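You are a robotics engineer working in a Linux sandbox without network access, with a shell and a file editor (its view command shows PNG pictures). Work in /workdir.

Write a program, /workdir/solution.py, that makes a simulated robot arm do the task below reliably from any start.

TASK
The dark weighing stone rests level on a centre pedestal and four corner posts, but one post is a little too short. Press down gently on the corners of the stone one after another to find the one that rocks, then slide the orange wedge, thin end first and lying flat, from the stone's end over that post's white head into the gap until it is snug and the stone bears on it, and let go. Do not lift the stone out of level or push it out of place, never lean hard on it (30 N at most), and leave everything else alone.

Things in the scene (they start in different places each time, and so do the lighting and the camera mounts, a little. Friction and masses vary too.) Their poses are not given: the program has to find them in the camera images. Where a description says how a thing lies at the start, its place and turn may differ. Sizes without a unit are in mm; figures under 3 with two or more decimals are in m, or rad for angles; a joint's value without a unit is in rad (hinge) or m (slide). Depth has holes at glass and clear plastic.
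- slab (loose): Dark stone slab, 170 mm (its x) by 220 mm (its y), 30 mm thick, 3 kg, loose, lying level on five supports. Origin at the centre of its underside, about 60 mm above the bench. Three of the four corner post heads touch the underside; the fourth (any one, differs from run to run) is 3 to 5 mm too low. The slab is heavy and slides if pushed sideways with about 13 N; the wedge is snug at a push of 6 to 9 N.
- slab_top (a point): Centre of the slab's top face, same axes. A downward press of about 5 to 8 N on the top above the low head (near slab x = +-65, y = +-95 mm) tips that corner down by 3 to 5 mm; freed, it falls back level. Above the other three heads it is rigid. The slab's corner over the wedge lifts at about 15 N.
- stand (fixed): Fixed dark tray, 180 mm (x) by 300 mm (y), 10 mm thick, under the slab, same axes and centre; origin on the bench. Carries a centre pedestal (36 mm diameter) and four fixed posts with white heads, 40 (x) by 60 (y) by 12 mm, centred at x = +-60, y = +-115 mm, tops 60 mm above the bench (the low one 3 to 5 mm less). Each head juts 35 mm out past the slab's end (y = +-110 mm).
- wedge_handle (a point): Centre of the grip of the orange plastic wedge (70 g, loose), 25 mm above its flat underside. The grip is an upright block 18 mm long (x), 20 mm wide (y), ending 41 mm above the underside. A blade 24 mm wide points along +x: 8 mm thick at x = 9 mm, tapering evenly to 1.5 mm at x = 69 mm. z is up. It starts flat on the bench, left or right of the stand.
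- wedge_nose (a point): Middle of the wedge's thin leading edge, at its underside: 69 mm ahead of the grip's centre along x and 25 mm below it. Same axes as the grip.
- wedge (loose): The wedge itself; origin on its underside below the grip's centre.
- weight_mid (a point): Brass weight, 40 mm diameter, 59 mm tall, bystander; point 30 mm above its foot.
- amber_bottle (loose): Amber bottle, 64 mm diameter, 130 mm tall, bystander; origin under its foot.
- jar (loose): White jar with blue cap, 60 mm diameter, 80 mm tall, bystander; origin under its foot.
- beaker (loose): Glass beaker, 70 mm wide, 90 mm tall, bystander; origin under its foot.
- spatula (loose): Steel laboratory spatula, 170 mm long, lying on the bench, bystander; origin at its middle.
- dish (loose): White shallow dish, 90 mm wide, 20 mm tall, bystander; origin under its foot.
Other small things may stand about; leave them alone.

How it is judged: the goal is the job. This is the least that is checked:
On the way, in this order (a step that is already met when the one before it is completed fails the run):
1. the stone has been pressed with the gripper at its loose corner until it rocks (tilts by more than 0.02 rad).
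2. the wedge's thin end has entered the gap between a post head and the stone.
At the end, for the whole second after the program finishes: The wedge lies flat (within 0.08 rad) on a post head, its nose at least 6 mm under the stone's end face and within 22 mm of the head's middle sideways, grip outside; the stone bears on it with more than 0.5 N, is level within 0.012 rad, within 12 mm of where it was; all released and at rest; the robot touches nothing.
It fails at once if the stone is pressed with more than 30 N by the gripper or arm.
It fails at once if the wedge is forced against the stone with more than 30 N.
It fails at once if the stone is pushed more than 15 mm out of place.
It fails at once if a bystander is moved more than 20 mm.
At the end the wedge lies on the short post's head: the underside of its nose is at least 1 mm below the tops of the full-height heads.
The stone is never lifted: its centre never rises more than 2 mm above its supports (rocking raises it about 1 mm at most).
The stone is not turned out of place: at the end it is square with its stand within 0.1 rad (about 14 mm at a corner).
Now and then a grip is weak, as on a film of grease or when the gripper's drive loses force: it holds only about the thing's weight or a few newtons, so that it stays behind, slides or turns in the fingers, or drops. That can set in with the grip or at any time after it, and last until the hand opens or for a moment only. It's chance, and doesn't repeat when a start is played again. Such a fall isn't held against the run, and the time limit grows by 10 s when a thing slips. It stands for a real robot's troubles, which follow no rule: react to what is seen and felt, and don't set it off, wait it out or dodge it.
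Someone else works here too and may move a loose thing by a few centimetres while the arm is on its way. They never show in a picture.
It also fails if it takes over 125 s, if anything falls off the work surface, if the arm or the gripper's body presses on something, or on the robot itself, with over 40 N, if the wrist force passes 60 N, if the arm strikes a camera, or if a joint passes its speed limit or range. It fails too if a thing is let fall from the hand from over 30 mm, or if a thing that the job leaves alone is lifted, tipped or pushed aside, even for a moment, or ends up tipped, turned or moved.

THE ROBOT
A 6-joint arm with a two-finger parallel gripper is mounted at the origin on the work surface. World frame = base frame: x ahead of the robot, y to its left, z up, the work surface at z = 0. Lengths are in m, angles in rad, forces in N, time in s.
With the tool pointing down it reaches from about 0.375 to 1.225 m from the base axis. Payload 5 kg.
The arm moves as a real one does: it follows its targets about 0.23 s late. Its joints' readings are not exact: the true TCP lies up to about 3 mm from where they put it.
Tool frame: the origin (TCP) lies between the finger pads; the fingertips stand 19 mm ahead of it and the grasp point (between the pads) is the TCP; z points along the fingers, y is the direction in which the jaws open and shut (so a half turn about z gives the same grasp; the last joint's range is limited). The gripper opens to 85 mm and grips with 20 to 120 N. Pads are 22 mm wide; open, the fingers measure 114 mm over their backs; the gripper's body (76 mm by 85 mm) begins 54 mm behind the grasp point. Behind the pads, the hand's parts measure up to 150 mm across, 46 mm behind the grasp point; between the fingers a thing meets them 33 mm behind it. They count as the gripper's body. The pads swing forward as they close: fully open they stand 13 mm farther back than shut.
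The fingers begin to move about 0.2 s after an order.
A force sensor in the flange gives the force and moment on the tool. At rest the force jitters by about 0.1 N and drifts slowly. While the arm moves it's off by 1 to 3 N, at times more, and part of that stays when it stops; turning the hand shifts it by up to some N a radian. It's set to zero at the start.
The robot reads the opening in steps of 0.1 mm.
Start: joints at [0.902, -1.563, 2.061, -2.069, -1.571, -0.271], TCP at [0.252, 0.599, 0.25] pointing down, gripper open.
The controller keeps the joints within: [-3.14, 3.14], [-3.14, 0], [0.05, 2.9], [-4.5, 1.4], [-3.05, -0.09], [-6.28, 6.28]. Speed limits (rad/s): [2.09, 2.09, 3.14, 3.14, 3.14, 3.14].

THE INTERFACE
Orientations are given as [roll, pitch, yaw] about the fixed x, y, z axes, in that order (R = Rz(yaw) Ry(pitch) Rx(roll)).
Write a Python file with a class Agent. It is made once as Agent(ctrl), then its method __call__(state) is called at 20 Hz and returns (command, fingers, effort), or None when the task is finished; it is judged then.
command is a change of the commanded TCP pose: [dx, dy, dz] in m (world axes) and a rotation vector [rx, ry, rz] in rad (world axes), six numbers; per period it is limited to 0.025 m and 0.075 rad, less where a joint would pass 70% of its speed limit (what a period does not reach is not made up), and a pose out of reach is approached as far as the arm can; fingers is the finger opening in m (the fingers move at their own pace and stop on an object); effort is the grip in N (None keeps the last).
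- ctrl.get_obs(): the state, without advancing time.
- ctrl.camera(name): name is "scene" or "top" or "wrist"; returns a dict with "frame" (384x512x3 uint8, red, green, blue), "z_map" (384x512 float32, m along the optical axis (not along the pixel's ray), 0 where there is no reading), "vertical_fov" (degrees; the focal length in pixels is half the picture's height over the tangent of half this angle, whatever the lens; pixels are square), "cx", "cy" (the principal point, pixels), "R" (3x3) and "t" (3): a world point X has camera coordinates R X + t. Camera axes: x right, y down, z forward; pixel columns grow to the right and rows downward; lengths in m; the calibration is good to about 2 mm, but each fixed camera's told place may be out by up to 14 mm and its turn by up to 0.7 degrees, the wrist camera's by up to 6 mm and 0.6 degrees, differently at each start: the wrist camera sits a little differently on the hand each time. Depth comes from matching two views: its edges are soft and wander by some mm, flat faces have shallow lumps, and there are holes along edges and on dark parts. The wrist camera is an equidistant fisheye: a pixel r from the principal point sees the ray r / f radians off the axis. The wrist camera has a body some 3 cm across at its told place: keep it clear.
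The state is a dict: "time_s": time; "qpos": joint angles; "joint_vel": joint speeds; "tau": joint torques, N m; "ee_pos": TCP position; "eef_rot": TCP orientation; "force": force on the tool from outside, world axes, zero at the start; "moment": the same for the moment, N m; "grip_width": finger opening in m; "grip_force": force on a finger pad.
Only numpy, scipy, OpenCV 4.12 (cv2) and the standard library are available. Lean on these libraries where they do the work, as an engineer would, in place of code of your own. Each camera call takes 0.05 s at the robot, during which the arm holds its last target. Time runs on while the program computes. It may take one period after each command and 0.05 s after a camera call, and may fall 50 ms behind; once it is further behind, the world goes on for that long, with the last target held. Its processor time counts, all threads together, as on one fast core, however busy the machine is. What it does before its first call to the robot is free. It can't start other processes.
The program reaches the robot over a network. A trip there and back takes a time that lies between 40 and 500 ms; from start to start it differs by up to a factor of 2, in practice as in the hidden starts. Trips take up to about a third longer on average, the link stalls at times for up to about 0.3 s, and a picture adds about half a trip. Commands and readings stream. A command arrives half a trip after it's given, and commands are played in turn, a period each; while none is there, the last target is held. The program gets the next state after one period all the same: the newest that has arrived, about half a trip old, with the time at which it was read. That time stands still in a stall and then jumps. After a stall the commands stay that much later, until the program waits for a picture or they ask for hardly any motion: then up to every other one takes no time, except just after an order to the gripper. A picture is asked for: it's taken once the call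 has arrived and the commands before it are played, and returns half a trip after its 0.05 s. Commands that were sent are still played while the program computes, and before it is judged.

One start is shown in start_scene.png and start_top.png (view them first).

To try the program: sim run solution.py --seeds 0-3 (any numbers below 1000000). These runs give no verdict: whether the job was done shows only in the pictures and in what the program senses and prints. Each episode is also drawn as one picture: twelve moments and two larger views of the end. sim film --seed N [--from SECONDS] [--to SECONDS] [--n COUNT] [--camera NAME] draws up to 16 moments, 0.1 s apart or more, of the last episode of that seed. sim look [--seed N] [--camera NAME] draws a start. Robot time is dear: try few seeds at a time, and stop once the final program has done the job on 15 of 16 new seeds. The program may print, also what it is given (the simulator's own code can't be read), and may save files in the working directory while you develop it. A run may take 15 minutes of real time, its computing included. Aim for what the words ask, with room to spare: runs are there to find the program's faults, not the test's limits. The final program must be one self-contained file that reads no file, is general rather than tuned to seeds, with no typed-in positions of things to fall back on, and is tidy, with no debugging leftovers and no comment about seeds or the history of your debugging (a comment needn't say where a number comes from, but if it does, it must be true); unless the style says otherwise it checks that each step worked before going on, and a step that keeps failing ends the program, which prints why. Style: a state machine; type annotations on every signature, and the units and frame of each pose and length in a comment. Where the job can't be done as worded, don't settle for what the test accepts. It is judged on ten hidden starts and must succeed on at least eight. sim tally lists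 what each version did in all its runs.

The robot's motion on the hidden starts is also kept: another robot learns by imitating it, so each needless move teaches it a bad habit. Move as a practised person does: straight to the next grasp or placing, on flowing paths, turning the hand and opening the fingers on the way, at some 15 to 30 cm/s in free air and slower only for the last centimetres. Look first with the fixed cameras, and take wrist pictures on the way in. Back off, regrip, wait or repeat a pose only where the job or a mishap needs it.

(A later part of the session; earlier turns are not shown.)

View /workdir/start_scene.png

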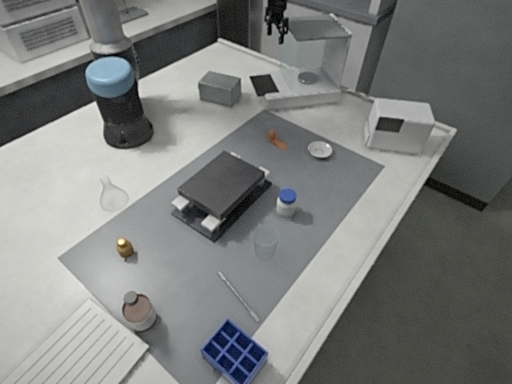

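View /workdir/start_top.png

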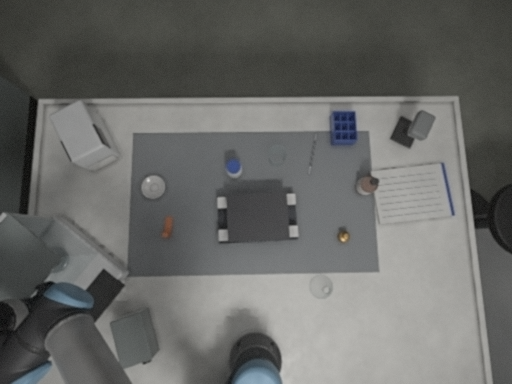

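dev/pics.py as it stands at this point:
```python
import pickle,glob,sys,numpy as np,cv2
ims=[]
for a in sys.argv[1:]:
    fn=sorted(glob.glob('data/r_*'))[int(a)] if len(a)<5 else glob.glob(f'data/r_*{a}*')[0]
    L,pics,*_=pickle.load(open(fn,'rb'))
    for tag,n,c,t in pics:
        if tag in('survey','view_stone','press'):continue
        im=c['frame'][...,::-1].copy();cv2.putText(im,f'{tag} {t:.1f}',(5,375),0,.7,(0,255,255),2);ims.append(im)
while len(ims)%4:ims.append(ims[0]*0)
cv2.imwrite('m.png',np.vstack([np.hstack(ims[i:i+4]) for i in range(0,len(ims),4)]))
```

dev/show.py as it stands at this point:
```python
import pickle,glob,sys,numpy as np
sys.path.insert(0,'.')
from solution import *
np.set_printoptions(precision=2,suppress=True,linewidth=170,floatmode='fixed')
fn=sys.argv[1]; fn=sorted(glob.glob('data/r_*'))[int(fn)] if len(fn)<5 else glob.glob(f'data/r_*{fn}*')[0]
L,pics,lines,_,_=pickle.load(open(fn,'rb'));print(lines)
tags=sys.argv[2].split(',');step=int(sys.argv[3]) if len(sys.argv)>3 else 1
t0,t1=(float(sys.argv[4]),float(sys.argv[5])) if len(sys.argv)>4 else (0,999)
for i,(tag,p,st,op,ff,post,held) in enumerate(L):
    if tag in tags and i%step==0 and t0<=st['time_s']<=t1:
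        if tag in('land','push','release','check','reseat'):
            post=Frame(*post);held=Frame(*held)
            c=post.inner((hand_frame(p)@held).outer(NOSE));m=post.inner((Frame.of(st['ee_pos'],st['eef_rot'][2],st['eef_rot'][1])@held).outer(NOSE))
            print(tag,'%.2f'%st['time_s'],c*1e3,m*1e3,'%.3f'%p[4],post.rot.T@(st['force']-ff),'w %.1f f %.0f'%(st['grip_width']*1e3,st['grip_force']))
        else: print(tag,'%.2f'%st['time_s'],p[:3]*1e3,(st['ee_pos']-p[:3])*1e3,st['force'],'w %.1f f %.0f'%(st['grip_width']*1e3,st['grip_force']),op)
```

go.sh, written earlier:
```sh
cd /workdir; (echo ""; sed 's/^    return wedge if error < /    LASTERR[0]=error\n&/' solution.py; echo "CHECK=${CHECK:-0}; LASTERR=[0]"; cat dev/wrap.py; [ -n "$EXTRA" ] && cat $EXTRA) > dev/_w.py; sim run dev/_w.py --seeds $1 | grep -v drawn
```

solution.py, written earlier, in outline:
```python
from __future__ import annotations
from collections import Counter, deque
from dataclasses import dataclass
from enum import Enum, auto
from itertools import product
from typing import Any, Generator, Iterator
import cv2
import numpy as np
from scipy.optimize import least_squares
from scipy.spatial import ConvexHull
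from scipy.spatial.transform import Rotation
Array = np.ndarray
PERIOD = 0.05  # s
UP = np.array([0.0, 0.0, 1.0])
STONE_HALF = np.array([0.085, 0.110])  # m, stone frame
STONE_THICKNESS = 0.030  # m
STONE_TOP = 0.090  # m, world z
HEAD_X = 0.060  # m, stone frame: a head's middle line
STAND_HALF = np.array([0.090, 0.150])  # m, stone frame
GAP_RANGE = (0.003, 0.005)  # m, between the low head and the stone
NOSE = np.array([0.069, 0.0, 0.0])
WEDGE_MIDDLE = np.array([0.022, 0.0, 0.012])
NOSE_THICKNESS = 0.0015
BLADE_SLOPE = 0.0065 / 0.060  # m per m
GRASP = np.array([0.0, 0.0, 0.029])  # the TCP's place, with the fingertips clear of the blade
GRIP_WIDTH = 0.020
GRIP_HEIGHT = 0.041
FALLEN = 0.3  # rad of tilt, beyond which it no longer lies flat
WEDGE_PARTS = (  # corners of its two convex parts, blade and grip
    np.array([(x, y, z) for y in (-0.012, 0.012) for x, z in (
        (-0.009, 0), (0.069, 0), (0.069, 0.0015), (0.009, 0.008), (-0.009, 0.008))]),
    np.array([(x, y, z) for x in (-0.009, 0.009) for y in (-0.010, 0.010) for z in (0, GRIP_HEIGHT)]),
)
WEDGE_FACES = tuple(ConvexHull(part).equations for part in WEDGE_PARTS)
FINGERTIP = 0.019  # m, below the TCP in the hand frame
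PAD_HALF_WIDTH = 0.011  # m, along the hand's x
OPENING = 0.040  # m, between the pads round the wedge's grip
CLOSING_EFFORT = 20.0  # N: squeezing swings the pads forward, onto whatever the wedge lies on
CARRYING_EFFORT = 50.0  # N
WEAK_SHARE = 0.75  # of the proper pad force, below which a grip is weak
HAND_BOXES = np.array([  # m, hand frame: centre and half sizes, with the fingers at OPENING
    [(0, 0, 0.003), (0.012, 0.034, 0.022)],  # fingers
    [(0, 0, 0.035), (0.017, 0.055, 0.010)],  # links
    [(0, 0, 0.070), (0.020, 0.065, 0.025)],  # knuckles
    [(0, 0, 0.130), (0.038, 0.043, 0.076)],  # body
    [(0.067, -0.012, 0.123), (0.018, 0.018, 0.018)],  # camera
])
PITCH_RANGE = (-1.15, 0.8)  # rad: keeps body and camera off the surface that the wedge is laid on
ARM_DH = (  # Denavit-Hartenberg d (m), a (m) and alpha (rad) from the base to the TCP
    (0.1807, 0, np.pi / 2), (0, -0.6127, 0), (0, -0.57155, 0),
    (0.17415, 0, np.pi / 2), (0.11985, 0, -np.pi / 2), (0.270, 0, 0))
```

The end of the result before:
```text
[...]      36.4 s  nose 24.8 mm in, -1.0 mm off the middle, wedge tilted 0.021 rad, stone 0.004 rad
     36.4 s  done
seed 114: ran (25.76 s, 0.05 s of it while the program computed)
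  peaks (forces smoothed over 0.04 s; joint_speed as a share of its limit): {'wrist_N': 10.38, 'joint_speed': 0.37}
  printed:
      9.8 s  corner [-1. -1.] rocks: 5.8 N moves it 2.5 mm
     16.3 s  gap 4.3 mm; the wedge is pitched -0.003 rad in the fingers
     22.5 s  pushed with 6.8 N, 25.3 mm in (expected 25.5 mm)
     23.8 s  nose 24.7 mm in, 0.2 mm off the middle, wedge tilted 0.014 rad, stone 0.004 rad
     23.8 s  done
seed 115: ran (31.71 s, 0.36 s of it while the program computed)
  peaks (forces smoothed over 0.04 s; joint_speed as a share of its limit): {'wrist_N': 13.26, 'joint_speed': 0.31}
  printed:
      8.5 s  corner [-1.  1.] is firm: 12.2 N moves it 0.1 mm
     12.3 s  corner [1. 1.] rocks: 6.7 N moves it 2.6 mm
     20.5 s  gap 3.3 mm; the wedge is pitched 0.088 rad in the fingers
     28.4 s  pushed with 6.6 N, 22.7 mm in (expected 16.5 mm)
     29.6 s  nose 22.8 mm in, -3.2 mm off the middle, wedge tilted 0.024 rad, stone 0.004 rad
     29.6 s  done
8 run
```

```bash
cd /workdir; python3 - <<'E'
import cv2,glob,numpy as np
T=[];U=[]
for s in range(100,116):
    im=cv2.imread(sorted(glob.glob(f'pics/film_*_{s}.png'))[-1])
    w=cv2.resize(im[675:,:600],(480,360));cv2.putText(w,str(s),(5,350),0,1,(0,255,255),2);T.append(w)
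    a,b=im[:225,:300],im[450:675,900:]
    U.append(np.hstack([a,b]))
cv2.imwrite('m.png',np.vstack([np.hstack(T[i:i+4]) for i in range(0,16,4)]))
U+= [U[0]*0]*2
cv2.imwrite('m2.png',np.vstack([np.hstack(U[i:i+3]) for i in range(0,18,3)]))
E
sim tally | tail -8
```

View /workdir/m.png

View /workdir/m2.png

```text
version 15, dev/_w.py: 1 runs, on seeds 7; peak wrist force 13 N, highest fall 98 mm, largest shift of a thing to be left alone 0 mm
version 16, dev/_w.py: 1 runs, on seeds 9; peak wrist force 10 N, highest fall 52 mm, largest shift of a thing to be left alone 0 mm
version 17, dev/_w.py: 1 runs, on seeds 5; peak wrist force 9 N, highest fall 42 mm, largest shift of a thing to be left alone 0 mm
version 18, dev/_w.py: 1 runs, on seeds 7; peak wrist force 13 N, highest fall 98 mm, largest shift of a thing to be left alone 0 mm
version 19, dev/_w.py: 1 runs, on seeds 5; peak wrist force 11 N, highest fall 0 mm, largest shift of a thing to be left alone 0 mm
version 20, dev/_w.py: 4 runs, on seeds 13,15-16,24; peak wrist force 20 N, highest fall 0 mm, largest shift of a thing to be left alone 2 mm
version 21, dev/_w.py: 3 runs, on seeds 15,23-24; peak wrist force 14 N, highest fall 0 mm, largest shift of a thing to be left alone 0 mm
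version 22, solution.py as it stands: 16 runs, on seeds 100-115; peak wrist force 14 N, highest fall 0 mm, largest shift of a thing to be left alone 0 mm
```

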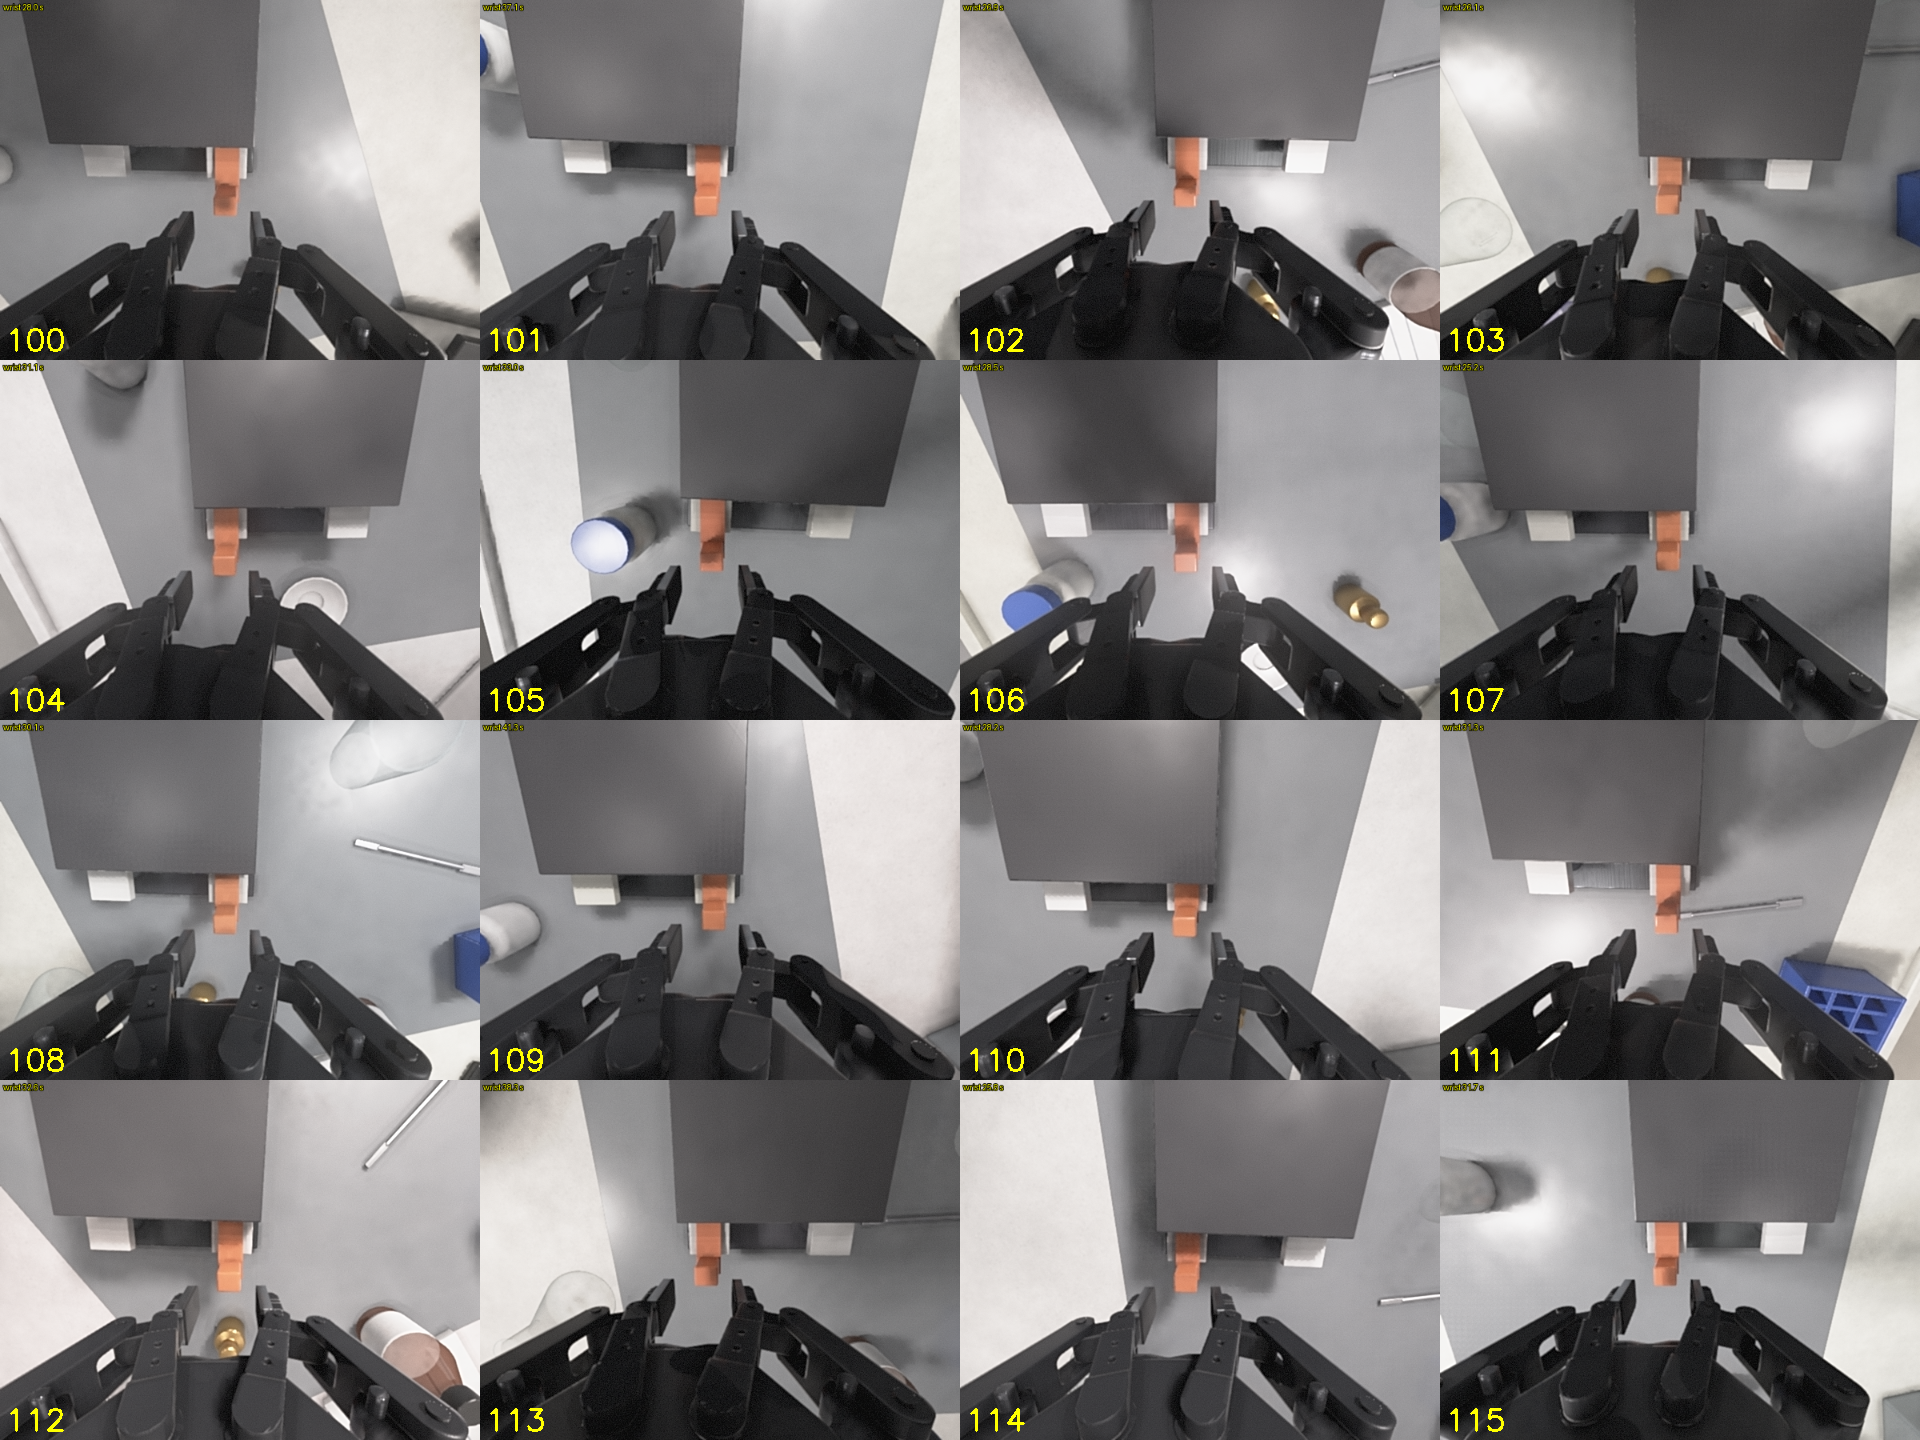

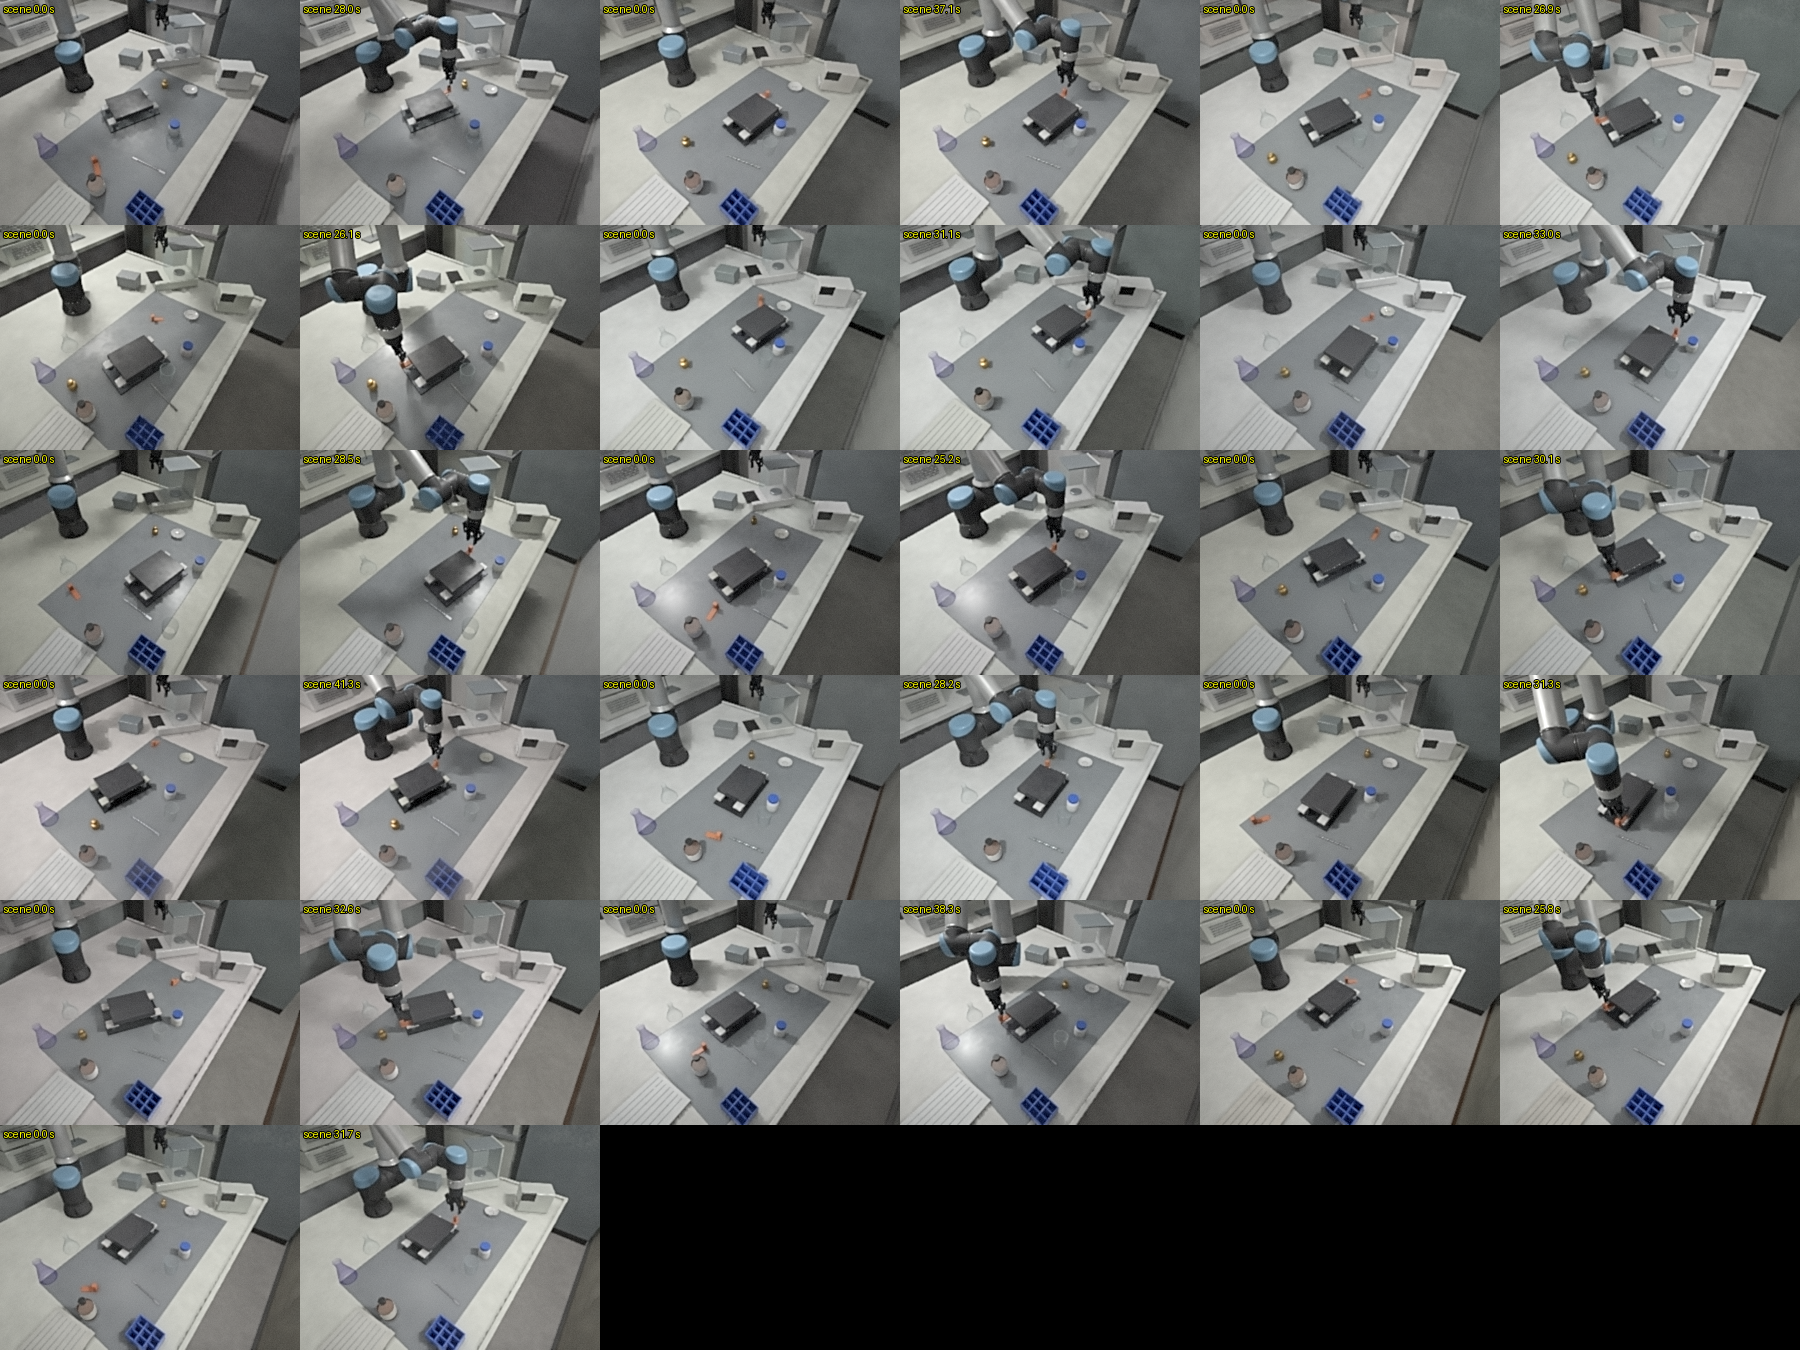

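```bash
cd /workdir; sim tally | cut -c1-200; python3 dev/pics.py 0574838943; python3 dev/show.py 0574838943 land,push 3 20 25; python3 - <<'E'
import pickle,glob,sys,numpy as np
from solution import *
for key in ('0574838943','1589669972'):
  L,pics,lines,m,tm=pickle.load(open(glob.glob(f'data/r_*{key}*')[0],'rb'));m=Frame(*m);tm=Frame(*tm);post=Frame(*L[-1][5])
  for tag,n,c,t in pics:
    if n!='wrist':continue
    v=View(c,True);v.place(v.camera@tm.inverse()@m);h=cv2.cvtColor(v.colour,cv2.COLOR_RGB2HSV)
    k=(h[...,0]>16)&(h[...,0]<30)&(h[...,1]>80)&v.valid&(v.points[...,2]>.045)&(v.points[...,2]<.07)
    if k.sum()>20:q=post.inner(v.points[k]);print(key,tag,k.sum(),(np.percentile(q,[3,50,97],axis=0)*1e3).round(1).tolist())
E
```

View /workdir/m.png

```text
versions 1-10: 32 runs
version 11, dev/_w.py: 1 runs, on seeds 9; peak wrist force 8 N, highest fall 0 mm, largest shift of a thing to be left alone 0 mm
version 12, dev/_w.py: 1 runs, on seeds 9; peak wrist force 8 N, highest fall 45 mm, largest shift of a thing to be left alone 0 mm
version 13, dev/_w.py: 1 runs, on seeds 5; peak wrist force 7 N, highest fall 42 mm, largest shift of a thing to be left alone 0 mm
version 14, dev/_w.py: 1 runs, on seeds 9; peak wrist force 10 N, highest fall 20 mm, largest shift of a thing to be left alone 0 mm
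version 15, dev/_w.py: 1 runs, on seeds 7; peak wrist force 13 N, highest fall 98 mm, largest shift of a thing to be left alone 0 mm
version 16, dev/_w.py: 1 runs, on seeds 9; peak wrist force 10 N, highest fall 52 mm, largest shift of a thing to be left alone 0 mm
version 17, dev/_w.py: 1 runs, on seeds 5; peak wrist force 9 N, highest fall 42 mm, largest shift of a thing to be left alone 0 mm
version 18, dev/_w.py: 1 runs, on seeds 7; peak wrist force 13 N, highest fall 98 mm, largest shift of a thing to be left alone 0 mm
version 19, dev/_w.py: 1 runs, on seeds 5; peak wrist force 11 N, highest fall 0 mm, largest shift of a thing to be left alone 0 mm
version 20, dev/_w.py: 4 runs, on seeds 13,15-16,24; peak wrist force 20 N, highest fall 0 mm, largest shift of a thing to be left alone 2 mm
version 21, dev/_w.py: 3 runs, on seeds 15,23-24; peak wrist force 14 N, highest fall 0 mm, largest shift of a thing to be left alone 0 mm
version 22, solution.py as it stands: 16 runs, on seeds 100-115; peak wrist force 14 N, highest fall 0 mm, largest shift of a thing to be left alone 0 mm
['corner [-1. -1.] rocks: 6.2 N moves it 2.5 mm [tilt 0.030]', 'gap 3.2 mm; the wedge is pitched 0.007 rad in the fingers', 'pushed with 6.8 N, 17.6 mm in (expected 15.9 mm) [land err 0.16]', 'nose 17.5 mm in, 0.4 mm off the middle, wedge tilted 0.022 rad, stone 0.005 rad [fit 0.77]', 'done']
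land 20.37 [-20.90   0.23  22.41] [ 31.16 -12.40  54.97] 0.081 [-3.09  1.58 -0.04] w 19.1 f 55
land 21.09 [-15.59   0.15  15.11] [-21.31   0.21  24.02] 0.078 [-2.44  2.16 -0.19] w 19.1 f 55
land 21.23 [-9.10  0.06  6.16] [-21.52   0.26  23.59] 0.075 [-2.71  2.49 -0.14] w 19.1 f 55
land 21.39 [-5.57  0.01  1.29] [-21.50   0.23  23.37] 0.074 [-3.25  2.71  0.06] w 19.1 f 55
land 21.54 [-5.00 -0.00  0.50] [-19.86   0.16  20.96] 0.073 [-1.32  0.68 -0.23] w 19.1 f 55
land 21.68 [-5.00 -0.00  0.50] [-15.95   0.11  15.51] 0.073 [ 0.66 -0.27  0.50] w 19.1 f 55
land 21.85 [-5.00 -0.00  0.50] [-9.84  0.08  7.13] 0.073 [ 1.02 -0.06 -0.17] w 19.1 f 55
land 21.99 [-5.00 -0.00  0.50] [-6.69  0.08  2.87] 0.073 [-0.43  0.63 -0.58] w 19.1 f 55
land 22.14 [-5.00  0.00  0.50] [-5.45  0.06  1.16] 0.073 [ 0.28 -0.01  0.00] w 19.1 f 55
land 22.28 [-4.70  0.22  0.20] [-5.10  0.04  0.67] 0.073 [ 0.12 -0.05 -0.02] w 19.1 f 55
land 22.44 [-4.40  0.43 -0.10] [-4.99  0.03  0.52] 0.073 [-0.23  0.16 -0.35] w 19.1 f 55
land 22.58 [-4.31  0.49 -0.19] [-4.96  0.03  0.48] 0.073 [-0.28  0.05 -0.20] w 19.1 f 55
land 22.74 [-4.22  0.55 -0.27] [-4.88  0.09  0.40] 0.073 [ 0.05  0.02 -0.05] w 19.1 f 55
land 22.90 [-3.99  0.72 -0.51] [-4.64  0.25  0.16] 0.073 [-0.07 -0.19 -0.03] w 19.1 f 55
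land 23.05 [-3.75  0.89 -0.74] [-4.41  0.42 -0.07] 0.073 [-0.09 -0.06 -0.14] w 19.1 f 55
land 23.20 [-3.63  0.97 -0.86] [-4.29  0.50 -0.19] 0.073 [-0.05 -0.11  0.18] w 19.1 f 55
land 23.33 [-3.53  1.05 -0.97] [-4.18  0.58 -0.30] 0.073 [-0.25 -0.37  0.19] w 19.1 f 55
push 23.49 [-3.72  0.64 -0.23] [-4.07  0.66 -0.27] 0.070 [-0.83 -0.46  1.59] w 19.1 f 55
push 23.64 [-2.22  0.64 -0.18] [-4.00  0.73 -0.38] 0.058 [-1.18 -0.65  2.88] w 19.1 f 55
push 23.77 [ 0.03  0.64 -0.11] [-3.96  0.77 -0.44] 0.040 [-1.67 -0.65  3.93] w 19.1 f 55
push 23.94 [ 2.28  0.64 -0.03] [-3.91  0.77 -0.42] 0.022 [-0.60 -0.32  3.03] w 19.1 f 55
push 24.10 [4.53 0.64 0.04] [-3.42  0.67 -0.25] 0.004 [-0.32 -0.08  1.17] w 19.1 f 55
push 24.24 [6.78 0.64 0.08] [-2.07  0.66 -0.20] -0.007 [-0.27 -0.50  1.37] w 19.1 f 55
push 24.40 [9.03 0.64 0.08] [ 0.02  0.66 -0.15] -0.007 [ 0.31 -0.59 -0.02] w 19.1 f 55
push 24.54 [11.28  0.64  0.08] [ 2.09  0.68 -0.10] -0.007 [ 0.29 -0.05 -0.73] w 19.1 f 55
push 24.70 [13.53  0.64  0.08] [ 4.42  0.67 -0.03] -0.007 [ 0.58 -0.43  0.16] w 19.1 f 55
push 24.85 [14.28  0.64  0.07] [6.66 0.64 0.02] -0.007 [ 0.16 -0.49 -0.17] w 19.1 f 55
push 24.98 [14.28  0.64  0.08] [8.39 0.62 0.09] -0.007 [-0.24 -0.39  0.62] w 19.1 f 55
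0574838943 view_stone 88 [[-99.4, -66.7, -12.4], [-90.1, -57.1, -4.8], [-86.5, -44.4, -0.0]]
0574838943 rock 534 [[-100.2, -67.3, -11.6], [-89.2, -56.7, -2.1], [-86.3, -44.5, 1.1]]
0574838943 align 547 [[-103.0, -65.6, -11.4], [-91.5, -56.2, -0.9], [-86.6, -43.3, 2.1]]
0574838943 verify 370 [[-101.4, -66.2, -10.7], [-89.6, -58.6, -0.3], [-82.3, -42.2, 2.8]]
1589669972 survey 103 [[291.1, -61.2, -10.7], [309.2, -54.3, 0.5], [335.7, -45.9, 8.4]]
1589669972 view_stone 165 [[293.9, -65.2, -11.9], [298.8, -49.4, -2.6], [313.0, -44.1, 1.6]]
```

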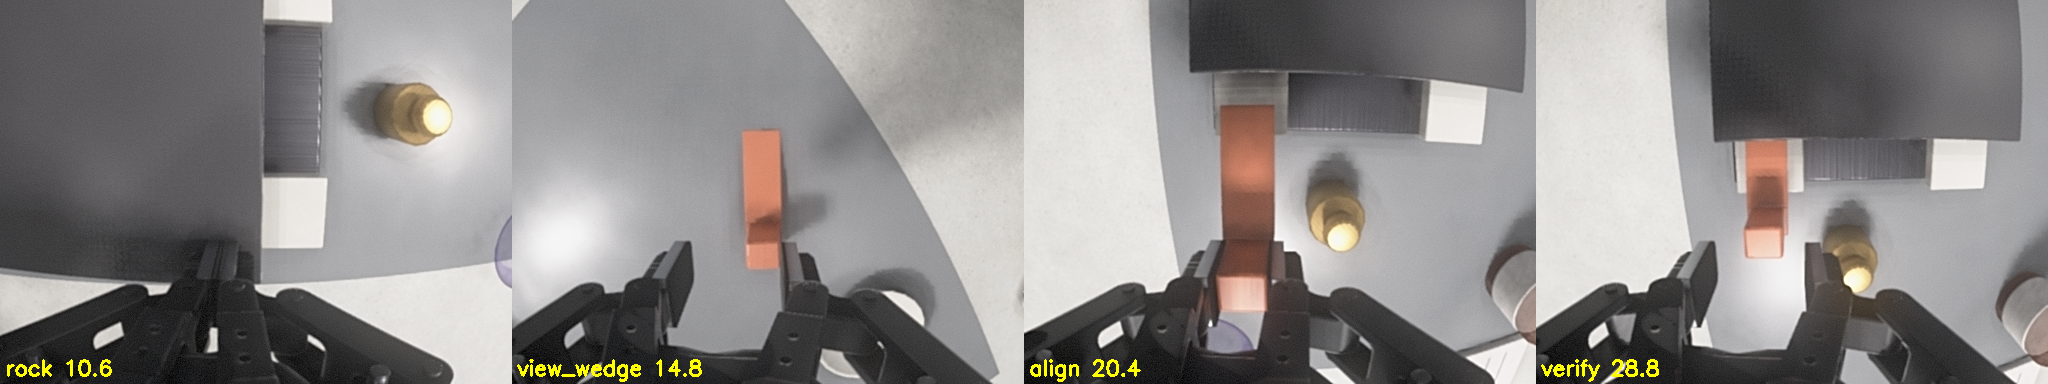

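```bash
cd /workdir; python3 - <<'E'
import pickle,glob,sys,numpy as np
from solution import *
np.set_printoptions(precision=1,suppress=True)
def views(key):
  L,pics,lines,m,tm=pickle.load(open(glob.glob(f'data/r_*{key}*')[0],'rb'));m=Frame(*m);tm=Frame(*tm)
  for tag,n,c,t in pics:
    if tag=='view_wedge':
        v=View(c,True);v.place(v.camera@tm.inverse()@m);k=wedge_mask(v);yield t,v,fit_wedge(v,k,wedge_guesses(rough_wedge(v,k))),k
w0=None
for t,v,w,k in views('9526755833'):
    w0=w0 or w
    q=w0.inner(v.points[v.valid&(v.colour.min(-1)>130)]);q=q[(q[:,2]>.02)&(q[:,2]<.06)&(q[:,1]>.015)&(q[:,1]<.1)&(q[:,0]>.02)&(q[:,0]<.11)]
    r=least_squares(lambda p:np.hypot(*(q[:,:2]-p).T)-.032,[.06,.055],loss='cauchy',f_scale=.001);print(t,len(q),r.x*1e3,w0.inner(w.pos)*1e3)
for t,v,w,k in views('0574838943'):
    q=w.inner(v.points[v.valid&(cv2.dilate(k.astype('u1'),disc(15))==0)]);q=q[(q[:,2]>.01)&(q[:,2]<.025)];d=np.hypot(*q[:,:2].T);print('dish nearest',q[np.argsort(d)[[5,30,100]]]*1e3)
E
python3 dev/show.py 9526755833 grasp,set_down,view_wedge 4 17 27 | cut -c1-130
```

```text
17.7333 2531 [56.  56.2] [0. 0. 0.]
26.2583 1847 [56.4 56. ] [ 0.3 -0.  -0.1]
34.1667 1815 [56.5 56.2] [ 0.6  0.8 -0. ]
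42.125 1843 [56.3 56.1] [ 1.   1.3 -0.1]
50.3833 1832 [56.3 56.2] [ 1.3  1.9 -0.1]
58.45 1798 [56.5 56.1] [1.1 2.4 0. ]
66.3583 1745 [56.3 56.1] [ 1.3  3.  -0.2]
dish nearest [[ -0.4 -20.5  16. ]
 [-13.3 -32.   11.1]
 [  3.   55.6  22.7]]
['corner [-1.  1.] is firm: 12.3 N moves it 0.1 mm', 'corner [1. 1.] is firm: 12.2 N moves it 0.1 mm', 'corner [ 1. -1.] rocks: 7.
view_wedge 17.18 [ 621.90 -332.84  124.73] [-4.48 43.22  9.05] [ 0.40 -1.71  0.19] w 40.1 f 0 0.04
view_wedge 17.39 [ 623.76 -350.41  106.18] [-4.43 43.03 25.83] [-0.46 -1.42 -1.50] w 40.1 f 0 0.04
view_wedge 17.59 [ 624.09 -353.58   90.98] [-2.60 26.59 35.13] [ 0.62 -2.30 -1.39] w 40.1 f 0 0.04
grasp 18.21 [ 624.10 -353.62   92.23] [-0.08  0.35 -1.99] [ 0.64 -1.61 -0.23] w 40.1 f 0 0.04
grasp 18.41 [ 624.10 -353.62  113.87] [ -0.02   0.07 -24.64] [ 1.05 -1.99  0.01] w 40.1 f 0 0.04
grasp 18.60 [ 624.10 -353.62  128.03] [ -0.11   0.10 -35.69] [ 1.42 -1.61 -1.02] w 40.1 f 0 0.04
grasp 18.80 [ 622.72 -354.28  130.00] [  1.41   0.62 -22.21] [ 1.32 -1.71  0.04] w 40.1 f 0 0.04
grasp 19.01 [ 612.02 -359.43  130.00] [12.22  5.69 -6.87] [ 1.25 -2.81 -0.23] w 40.1 f 0 0.04
grasp 19.21 [ 598.24 -366.06  130.00] [24.40 11.75 -1.43] [ 1.68 -1.80  0.49] w 40.1 f 0 0.04
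grasp 19.40 [ 590.58 -369.75  130.00] [24.35 11.70 -0.57] [ 1.70 -1.84  0.22] w 40.1 f 0 0.04
grasp 19.61 [ 588.85 -370.58  130.00] [13.59  6.24 -0.45] [ 2.57 -2.36 -0.69] w 40.1 f 0 0.04
grasp 19.81 [ 588.85 -370.58  130.00] [ 4.74  2.03 -0.24] [ 0.99 -3.18 -0.77] w 40.1 f 0 0.04
grasp 20.00 [ 588.85 -370.58  126.48] [1.14 0.42 3.44] [ 1.52 -3.18  0.05] w 40.1 f 0 0.04
grasp 20.20 [ 588.85 -370.58  104.56] [ 0.22  0.07 25.42] [ 1.49 -2.48 -0.26] w 40.1 f 0 0.04
grasp 20.40 [ 588.85 -370.58   80.74] [ 0.16 -0.10 46.06] [ 0.75 -3.40  0.44] w 40.1 f 0 0.04
grasp 20.61 [ 588.85 -370.58   56.92] [ 0.16 -0.15 52.97] [ 0.47 -3.22 -0.15] w 40.1 f 0 0.04
grasp 20.81 [ 588.85 -370.58   37.71] [ 0.14 -0.14 49.79] [ 1.27 -3.03  0.30] w 40.1 f 0 0.04
grasp 21.01 [ 588.85 -370.58   33.24] [ 0.14 -0.14 30.74] [ 1.72 -2.93  0.08] w 40.1 f 0 0.0
grasp 21.12 [ 588.85 -370.58   35.04] [ 0.07 -0.08 17.10] [ 0.63 -2.16 -0.22] w 40.1 f 0 0.0
grasp 21.41 [ 588.85 -370.58   36.24] [-0.06  0.05 -0.66] [ 0.75 -2.89 -0.53] w 38.6 f 0 0.0
set_down 21.60 [ 588.85 -370.58   39.70] [ 0.11 -0.10 -5.69] [-0.98 -0.89  8.67] w 19.6 f 23 0.0
set_down 21.81 [ 588.85 -370.58   66.72] [ -0.05   0.05 -31.99] [ 1.17 -2.47 -0.81] w 19.6 f 22 0.0
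set_down 22.01 [ 588.85 -370.58  116.27] [ -0.05   0.05 -80.24] [ 1.19 -2.44 -1.09] w 19.6 f 22 0.0
set_down 22.21 [ 588.85 -370.58  156.45] [  -0.17    0.16 -112.94] [ 1.09 -2.20 -1.86] w 19.1 f 55 0.0
set_down 22.41 [ 588.86 -370.59  181.15] [  -0.02   -0.02 -109.59] [ 1.86 -1.68 -2.13] w 19.1 f 55 0.0
set_down 22.61 [ 588.90 -370.62  180.98] [  0.40  -0.42 -65.75] [ 1.66 -2.95 -1.52] w 19.1 f 55 0.0
set_down 22.81 [ 588.91 -370.63  146.89] [ 0.39 -0.39  6.40] [ 1.05 -2.35 -1.53] w 19.1 f 55 0.0
set_down 23.00 [ 588.91 -370.63  104.43] [ 0.27 -0.26 72.20] [ 0.67 -2.20  1.08] w 19.1 f 55 0.0
set_down 23.21 [ 588.91 -370.63   77.34] [ 0.30 -0.26 97.01] [ 1.53 -1.93  1.22] w 19.1 f 55 0.0
set_down 23.40 [ 588.91 -370.63   66.23] [ 0.38 -0.37 78.71] [ 0.13 -3.47 -0.78] w 19.1 f 55 0.0
set_down 23.61 [ 588.91 -370.63   65.25] [ 0.23 -0.25 41.30] [ 1.23 -2.76 -1.29] w 19.1 f 55 0.0
set_down 23.79 [ 588.91 -370.63   65.25] [ 0.03 -0.05 16.80] [ 0.95 -2.66 -1.76] w 19.1 f 55 0.0
set_down 24.01 [ 588.91 -370.63   63.88] [-0.09  0.08  4.78] [ 1.80 -2.67 -1.40] w 19.1 f 55 0.0
set_down 24.21 [ 588.91 -370.63   48.05] [-0.05  0.05 17.78] [ 1.07 -2.32 -1.11] w 19.1 f 55 0.0
set_down 24.41 [ 588.91 -370.63   37.15] [ 0.05 -0.04 26.57] [ 1.29 -2.56  0.18] w 19.1 f 55 0.0
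set_down 24.60 [ 588.91 -370.63   36.12] [ 0.07 -0.07 16.68] [ 0.46 -2.36 -0.51] w 19.1 f 55 0.0
set_down 24.81 [ 588.91 -370.63   36.12] [-0.08  0.07  4.58] [ 1.05 -2.56 -1.14] w 19.1 f 55 0.0
set_down 25.00 [ 588.91 -370.63   36.12] [-0.07  0.06  0.90] [ 0.98 -2.86 -0.52] w 19.1 f 55 0.04
set_down 25.20 [ 588.91 -370.63   36.12] [-0.04  0.04  0.12] [ 1.61 -2.67 -0.77] w 19.1 f 55 0.04
view_wedge 25.41 [ 588.90 -370.64   38.00] [ 0.00  0.01 -1.86] [ 1.35 -2.60  0.26] w 34.8 f 0 0.04
view_wedge 25.61 [ 588.84 -370.72   52.67] [  0.07   0.08 -16.54] [ 1.38 -2.60  0.22] w 40.1 f 0 0.04
view_wedge 25.81 [ 588.74 -370.82   73.44] [  0.14   0.15 -35.37] [ 1.26 -2.61 -0.05] w 40.1 f 0 0.04
view_wedge 26.01 [ 588.69 -370.89   86.03] [  0.24   0.07 -36.69] [ 1.65 -2.52 -0.84] w 40.1 f 0 0.04
view_wedge 26.20 [ 588.67 -370.91   90.25] [  0.27  -0.05 -23.62] [-0.01 -3.24 -0.38] w 40.1 f 0 0.04
grasp 26.82 [ 588.67 -370.91  102.43] [  0.00   0.01 -12.51] [ 1.11 -2.58 -0.42] w 40.1 f 0 0.04
```

```bash
cd /workdir; python3 - <<'E'
import pickle,glob,sys,numpy as np
from solution import *
np.set_printoptions(precision=1,suppress=True)
for key in ('0574838943','1589669972'):
  L,pics,lines,m,tm=pickle.load(open(glob.glob(f'data/r_*{key}*')[0],'rb'));m=Frame(*m);tm=Frame(*tm)
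  c=[p for p in pics if p[0]=='view_wedge'][0][2]
  v=View(c,True);v.place(v.camera@tm.inverse()@m);k=wedge_mask(v);w=fit_wedge(v,k,wedge_guesses(rough_wedge(v,k)))
  ok=cv2.erode(((v.colour.min(-1)>140)&(cv2.dilate(k.astype('u1'),disc(9))==0)).astype('u1'),disc(3))>0
  q=w.inner(v.points[v.valid&ok]);q=q[(q[:,2]>.008)&(q[:,2]<.025)]
  if len(q)>100:d=np.hypot(*q[:,:2].T);print(key,q[np.argsort(d)[[5,30,100]]]*1e3)
  t=View(pics[0][2],False);t.level_on_bench();q=w.inner(t.points[t.valid&(t.points[...,2]>.008)&(t.colour.min(-1)>130)]);q=q[np.hypot(*q[:,:2].T)<.14];print(len(q),q.mean(0)*1e3 if len(q) else'',np.percentile(q[:,2],[50,90])*1e3 if len(q) else '')
  if key[0]=='0':cv2.imwrite('m.png',cv2.resize(c['frame'][...,::-1],None,fx=2,fy=2))
E
python3 dev/show.py 0574838943 grasp,carry 1 15.8 17.6| cut -c1-130
```

View /workdir/m.png

```text
0574838943 [[ -0.8 -21.9  23.1]
 [-10.4 -32.4  23.2]
 [  3.   55.6  22.7]]
108 [-63.4 -88.7  11.4] [11.  15.1]
1589669972 [[-32.3  34.   10.6]
 [-27.9 -56.5  21.9]
 [-23.8 -77.7   9.8]]
117 [-117.7   27.     8.6] [ 8.4 11.1]
['corner [-1. -1.] rocks: 6.2 N moves it 2.5 mm [tilt 0.030]', 'gap 3.2 mm; the wedge is pitched 0.007 rad in the fingers', 'pushe
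grasp 15.82 [554.82 373.07  42.09] [-19.53   4.83  46.91] [2.94 3.11 0.26] w 40.1 f 0 0.04
grasp 15.87 [554.82 373.07  37.86] [-18.67   4.64  51.05] [2.69 3.81 0.44] w 40.1 f 0 0.04
grasp 15.92 [554.82 373.07  34.52] [-17.01   4.26  54.06] [3.30 3.45 0.29] w 40.1 f 0 0.04
grasp 15.97 [554.82 373.07  32.26] [-14.52   3.70  55.46] [ 3.30  2.67 -0.06] w 40.1 f 0 0.04
grasp 16.02 [554.82 373.07  31.26] [-11.48   3.01  54.67] [3.13 2.85 1.01] w 40.1 f 0 0.04
grasp 16.06 [554.82 373.07  30.27] [-8.93  2.43 53.25] [4.22 3.28 0.72] w 40.1 f 0 0.04
grasp 16.12 [554.82 373.07  30.27] [-5.87  1.69 48.40] [4.91 3.64 0.66] w 40.1 f 0 0.0
grasp 16.16 [554.82 373.07  30.27] [-4.19  1.28 44.19] [3.93 4.06 1.32] w 40.1 f 0 0.0
grasp 16.22 [554.82 373.07  30.87] [-2.54  0.84 36.94] [3.44 2.56 0.96] w 40.1 f 0 0.0
grasp 16.27 [554.82 373.07  31.47] [-1.50  0.54 29.38] [ 3.26  2.85 -0.21] w 40.1 f 0 0.0
grasp 16.32 [554.82 373.07  32.07] [-1.03  0.38 23.95] [3.47 2.95 0.15] w 40.1 f 0 0.0
grasp 16.37 [554.82 373.07  32.67] [-0.66  0.25 18.12] [ 3.74  3.55 -0.09] w 40.1 f 0 0.0
grasp 16.42 [554.82 373.07  33.27] [-0.44  0.15 12.83] [ 3.96  3.15 -0.05] w 40.1 f 0 0.0
grasp 16.47 [554.82 373.07  33.27] [-0.30  0.09  8.81] [ 3.91  3.89 -0.28] w 40.1 f 0 0.0
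grasp 16.52 [554.82 373.07  33.27] [-0.23  0.04  5.52] [ 3.65  3.20 -0.39] w 40.1 f 0 0.0
grasp 16.57 [554.82 373.07  33.27] [-0.17  0.00  2.57] [ 3.83  2.75 -0.31] w 40.1 f 0 0.0
grasp 16.62 [554.82 373.07  33.27] [-0.14 -0.01  0.74] [3.72 3.11 0.26] w 40.1 f 0 0.0
grasp 16.65 [554.82 373.07  33.27] [-0.13 -0.02  0.06] [ 3.80  3.30 -0.07] w 40.1 f 0 0.0
grasp 16.73 [554.82 373.07  33.27] [-0.10 -0.03 -1.22] [3.74 2.72 0.11] w 34.1 f 0 0.0
grasp 16.77 [554.82 373.07  33.27] [-0.09 -0.03 -1.51] [3.49 2.98 0.08] w 28.0 f 0 0.0
carry 16.82 [554.82 373.07  34.59] [-0.06 -0.02 -2.87] [ 1.66  0.62 12.25] w 19.6 f 24 0.0
carry 16.85 [554.82 373.07  36.81] [ 0.01  0.00 -4.96] [3.73 2.85 0.09] w 19.6 f 23 0.0
carry 16.93 [554.82 373.07  41.12] [-0.05 -0.02 -8.93] [ 3.50  3.01 -0.40] w 19.6 f 23 0.0
carry 16.98 [554.82 373.07  47.21] [ -0.05  -0.02 -14.73] [ 3.54  2.82 -0.12] w 19.6 f 23 0.0
carry 17.02 [554.82 373.07  55.06] [ -0.04  -0.01 -22.39] [ 3.42  3.05 -0.28] w 19.6 f 23 0.0
carry 17.07 [554.82 373.07  64.65] [ -0.04  -0.01 -31.79] [ 3.46  3.07 -0.56] w 19.6 f 23 0.0
carry 17.12 [554.82 373.07  75.98] [ -0.04  -0.01 -42.98] [ 3.44  3.17 -0.39] w 19.6 f 23 0.0
carry 17.18 [554.82 373.07  89.03] [ -0.04  -0.01 -55.96] [ 3.39  3.15 -0.43] w 19.6 f 23 0.0
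carry 17.22 [554.63 372.38 102.23] [  0.15   0.67 -69.11] [ 3.36  3.30 -0.57] w 19.6 f 23 0.0
carry 17.27 [553.93 369.86 114.15] [  0.84   3.19 -80.97] [ 3.51  3.00 -0.89] w 19.6 f 23 0.0
carry 17.32 [552.71 365.46 124.40] [  2.00   7.57 -90.87] [ 3.40  2.86 -0.50] w 19.6 f 23 0.0
carry 17.36 [550.93 359.05 133.07] [  3.78  13.97 -99.04] [ 3.56  3.21 -0.89] w 19.6 f 23 0.0
carry 17.43 [548.62 350.76 140.01] [   6.03   22.23 -103.95] [ 3.92  3.66 -1.42] w 19.6 f 23 0.0
carry 17.47 [545.77 340.48 145.28] [   8.86   32.50 -106.96] [ 3.40  3.90 -1.73] w 19.1 f 55 0.0
carry 17.52 [542.32 328.06 148.85] [  12.30   44.91 -105.81] [ 4.28  2.94 -1.34] w 19.1 f 55 0.0
carry 17.57 [538.65 314.85 150.55] [  16.01   58.13 -102.92] [ 4.52  3.17 -1.74] w 19.1 f 55 0.0
```

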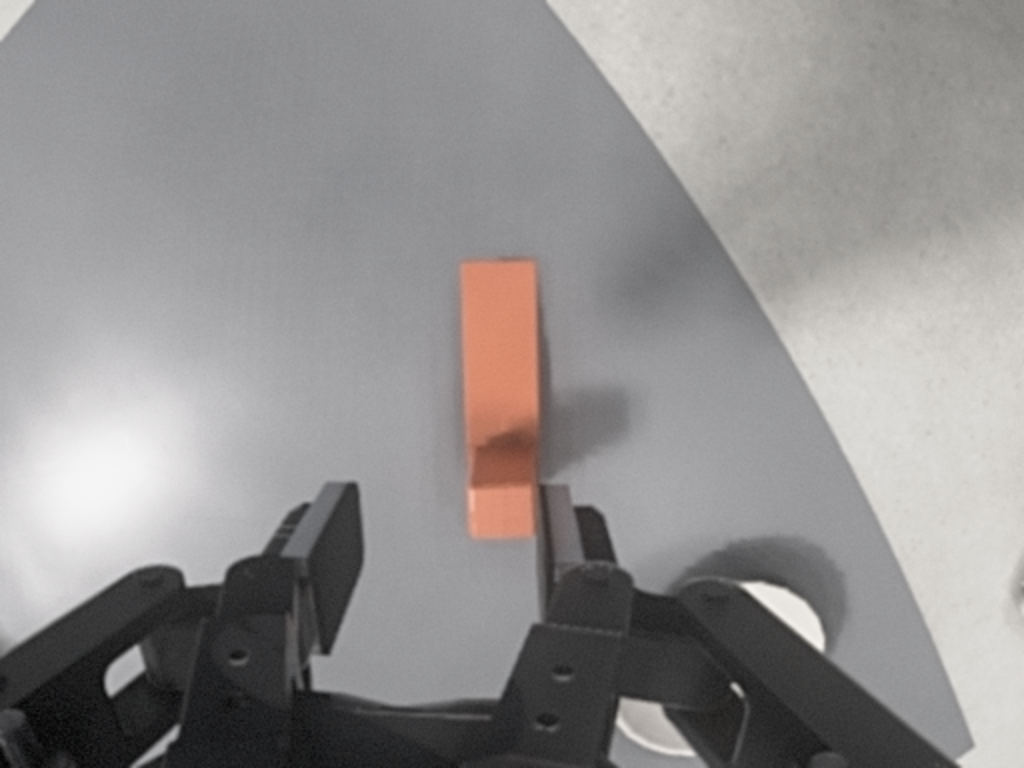

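```bash
cd /workdir; for s in 13 16; do echo "# $s" > dev/_x.py; EXTRA=dev/_x.py bash dev/go.sh $s | grep -v "is firm" | cut -c1-200; done; sim tally | tail -3 | cut -c1-200
```

```text
seed 13: ran (41.28 s)
  peaks (forces smoothed over 0.04 s; joint_speed as a share of its limit): {'wrist_N': 13.7, 'joint_speed': 0.43}; upsets: ['wedge was moved 32 mm at 17.3 s']
  printed:
     15.5 s  corner [ 1. -1.] rocks: 6.6 N moves it 2.5 mm
     23.0 s  gap 3.6 mm; the wedge is pitched 0.123 rad in the fingers
     31.1 s  gap 3.6 mm; the wedge is pitched 0.003 rad in the fingers
     38.1 s  pushed with 6.8 N, 22.9 mm in (expected 19.7 mm) [land err 0.05]
     39.3 s  nose 22.0 mm in, 0.0 mm off the middle, wedge tilted 0.012 rad, stone 0.004 rad [fit 0.60]
     39.3 s  done
    1799215842078289627.pkl mount [ 1.6  2.4 -2.7] stone z 91.3
    {'survey': 0, 'view_stone': 3.3, 'press': 13.2, 'rock': 5.9, 'view_wedge': 9.9, 'grasp': 3.7, 'carry': 19.0, 'set_down': 3.3, 'land': 2.7, 'push': 7.0, 'release': 7.8, 'verify': 0} min r 0.401 q3 
1 run
seed 16: ran (31.63 s, 0.38 s of it while the program computed)
  peaks (forces smoothed over 0.04 s; joint_speed as a share of its limit): {'wrist_N': 12.84, 'joint_speed': 0.36}; upsets: ['wedge was moved 20 mm at 13.1 s']
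  printed:
     10.6 s  corner [-1. -1.] rocks: 6.2 N moves it 2.6 mm
     19.8 s  gap 3.2 mm; the wedge is pitched 0.007 rad in the fingers
     27.9 s  pushed with 6.5 N, 17.8 mm in (expected 15.4 mm) [land err 0.24]
     29.2 s  nose 17.5 mm in, 0.4 mm off the middle, wedge tilted 0.019 rad, stone 0.005 rad [fit 0.77]
     29.2 s  done
    1799215862111734063.pkl mount [ 3.2 -1.3 -3.7] stone z 90.9
    {'survey': 0, 'view_stone': 6.4, 'press': 5.1, 'rock': 4.9, 'view_wedge': 11.5, 'grasp': 2.7, 'carry': 5.4, 'land': 2.8, 'push': 7.1, 'release': 7.9, 'verify': 0} min r 0.369 q3 2.61
1 run
version 22, solution.py as it stands: 16 runs, on seeds 100-115; peak wrist force 14 N, highest fall 0 mm, largest shift of a thing to be left alone 0 mm
version 23, dev/_w.py: 1 runs, on seeds 13; peak wrist force 14 N, highest fall 0 mm, largest shift of a thing to be left alone 0 mm
version 24, dev/_w.py: 1 runs, on seeds 16; peak wrist force 13 N, highest fall 0 mm, largest shift of a thing to be left alone 0 mm
```

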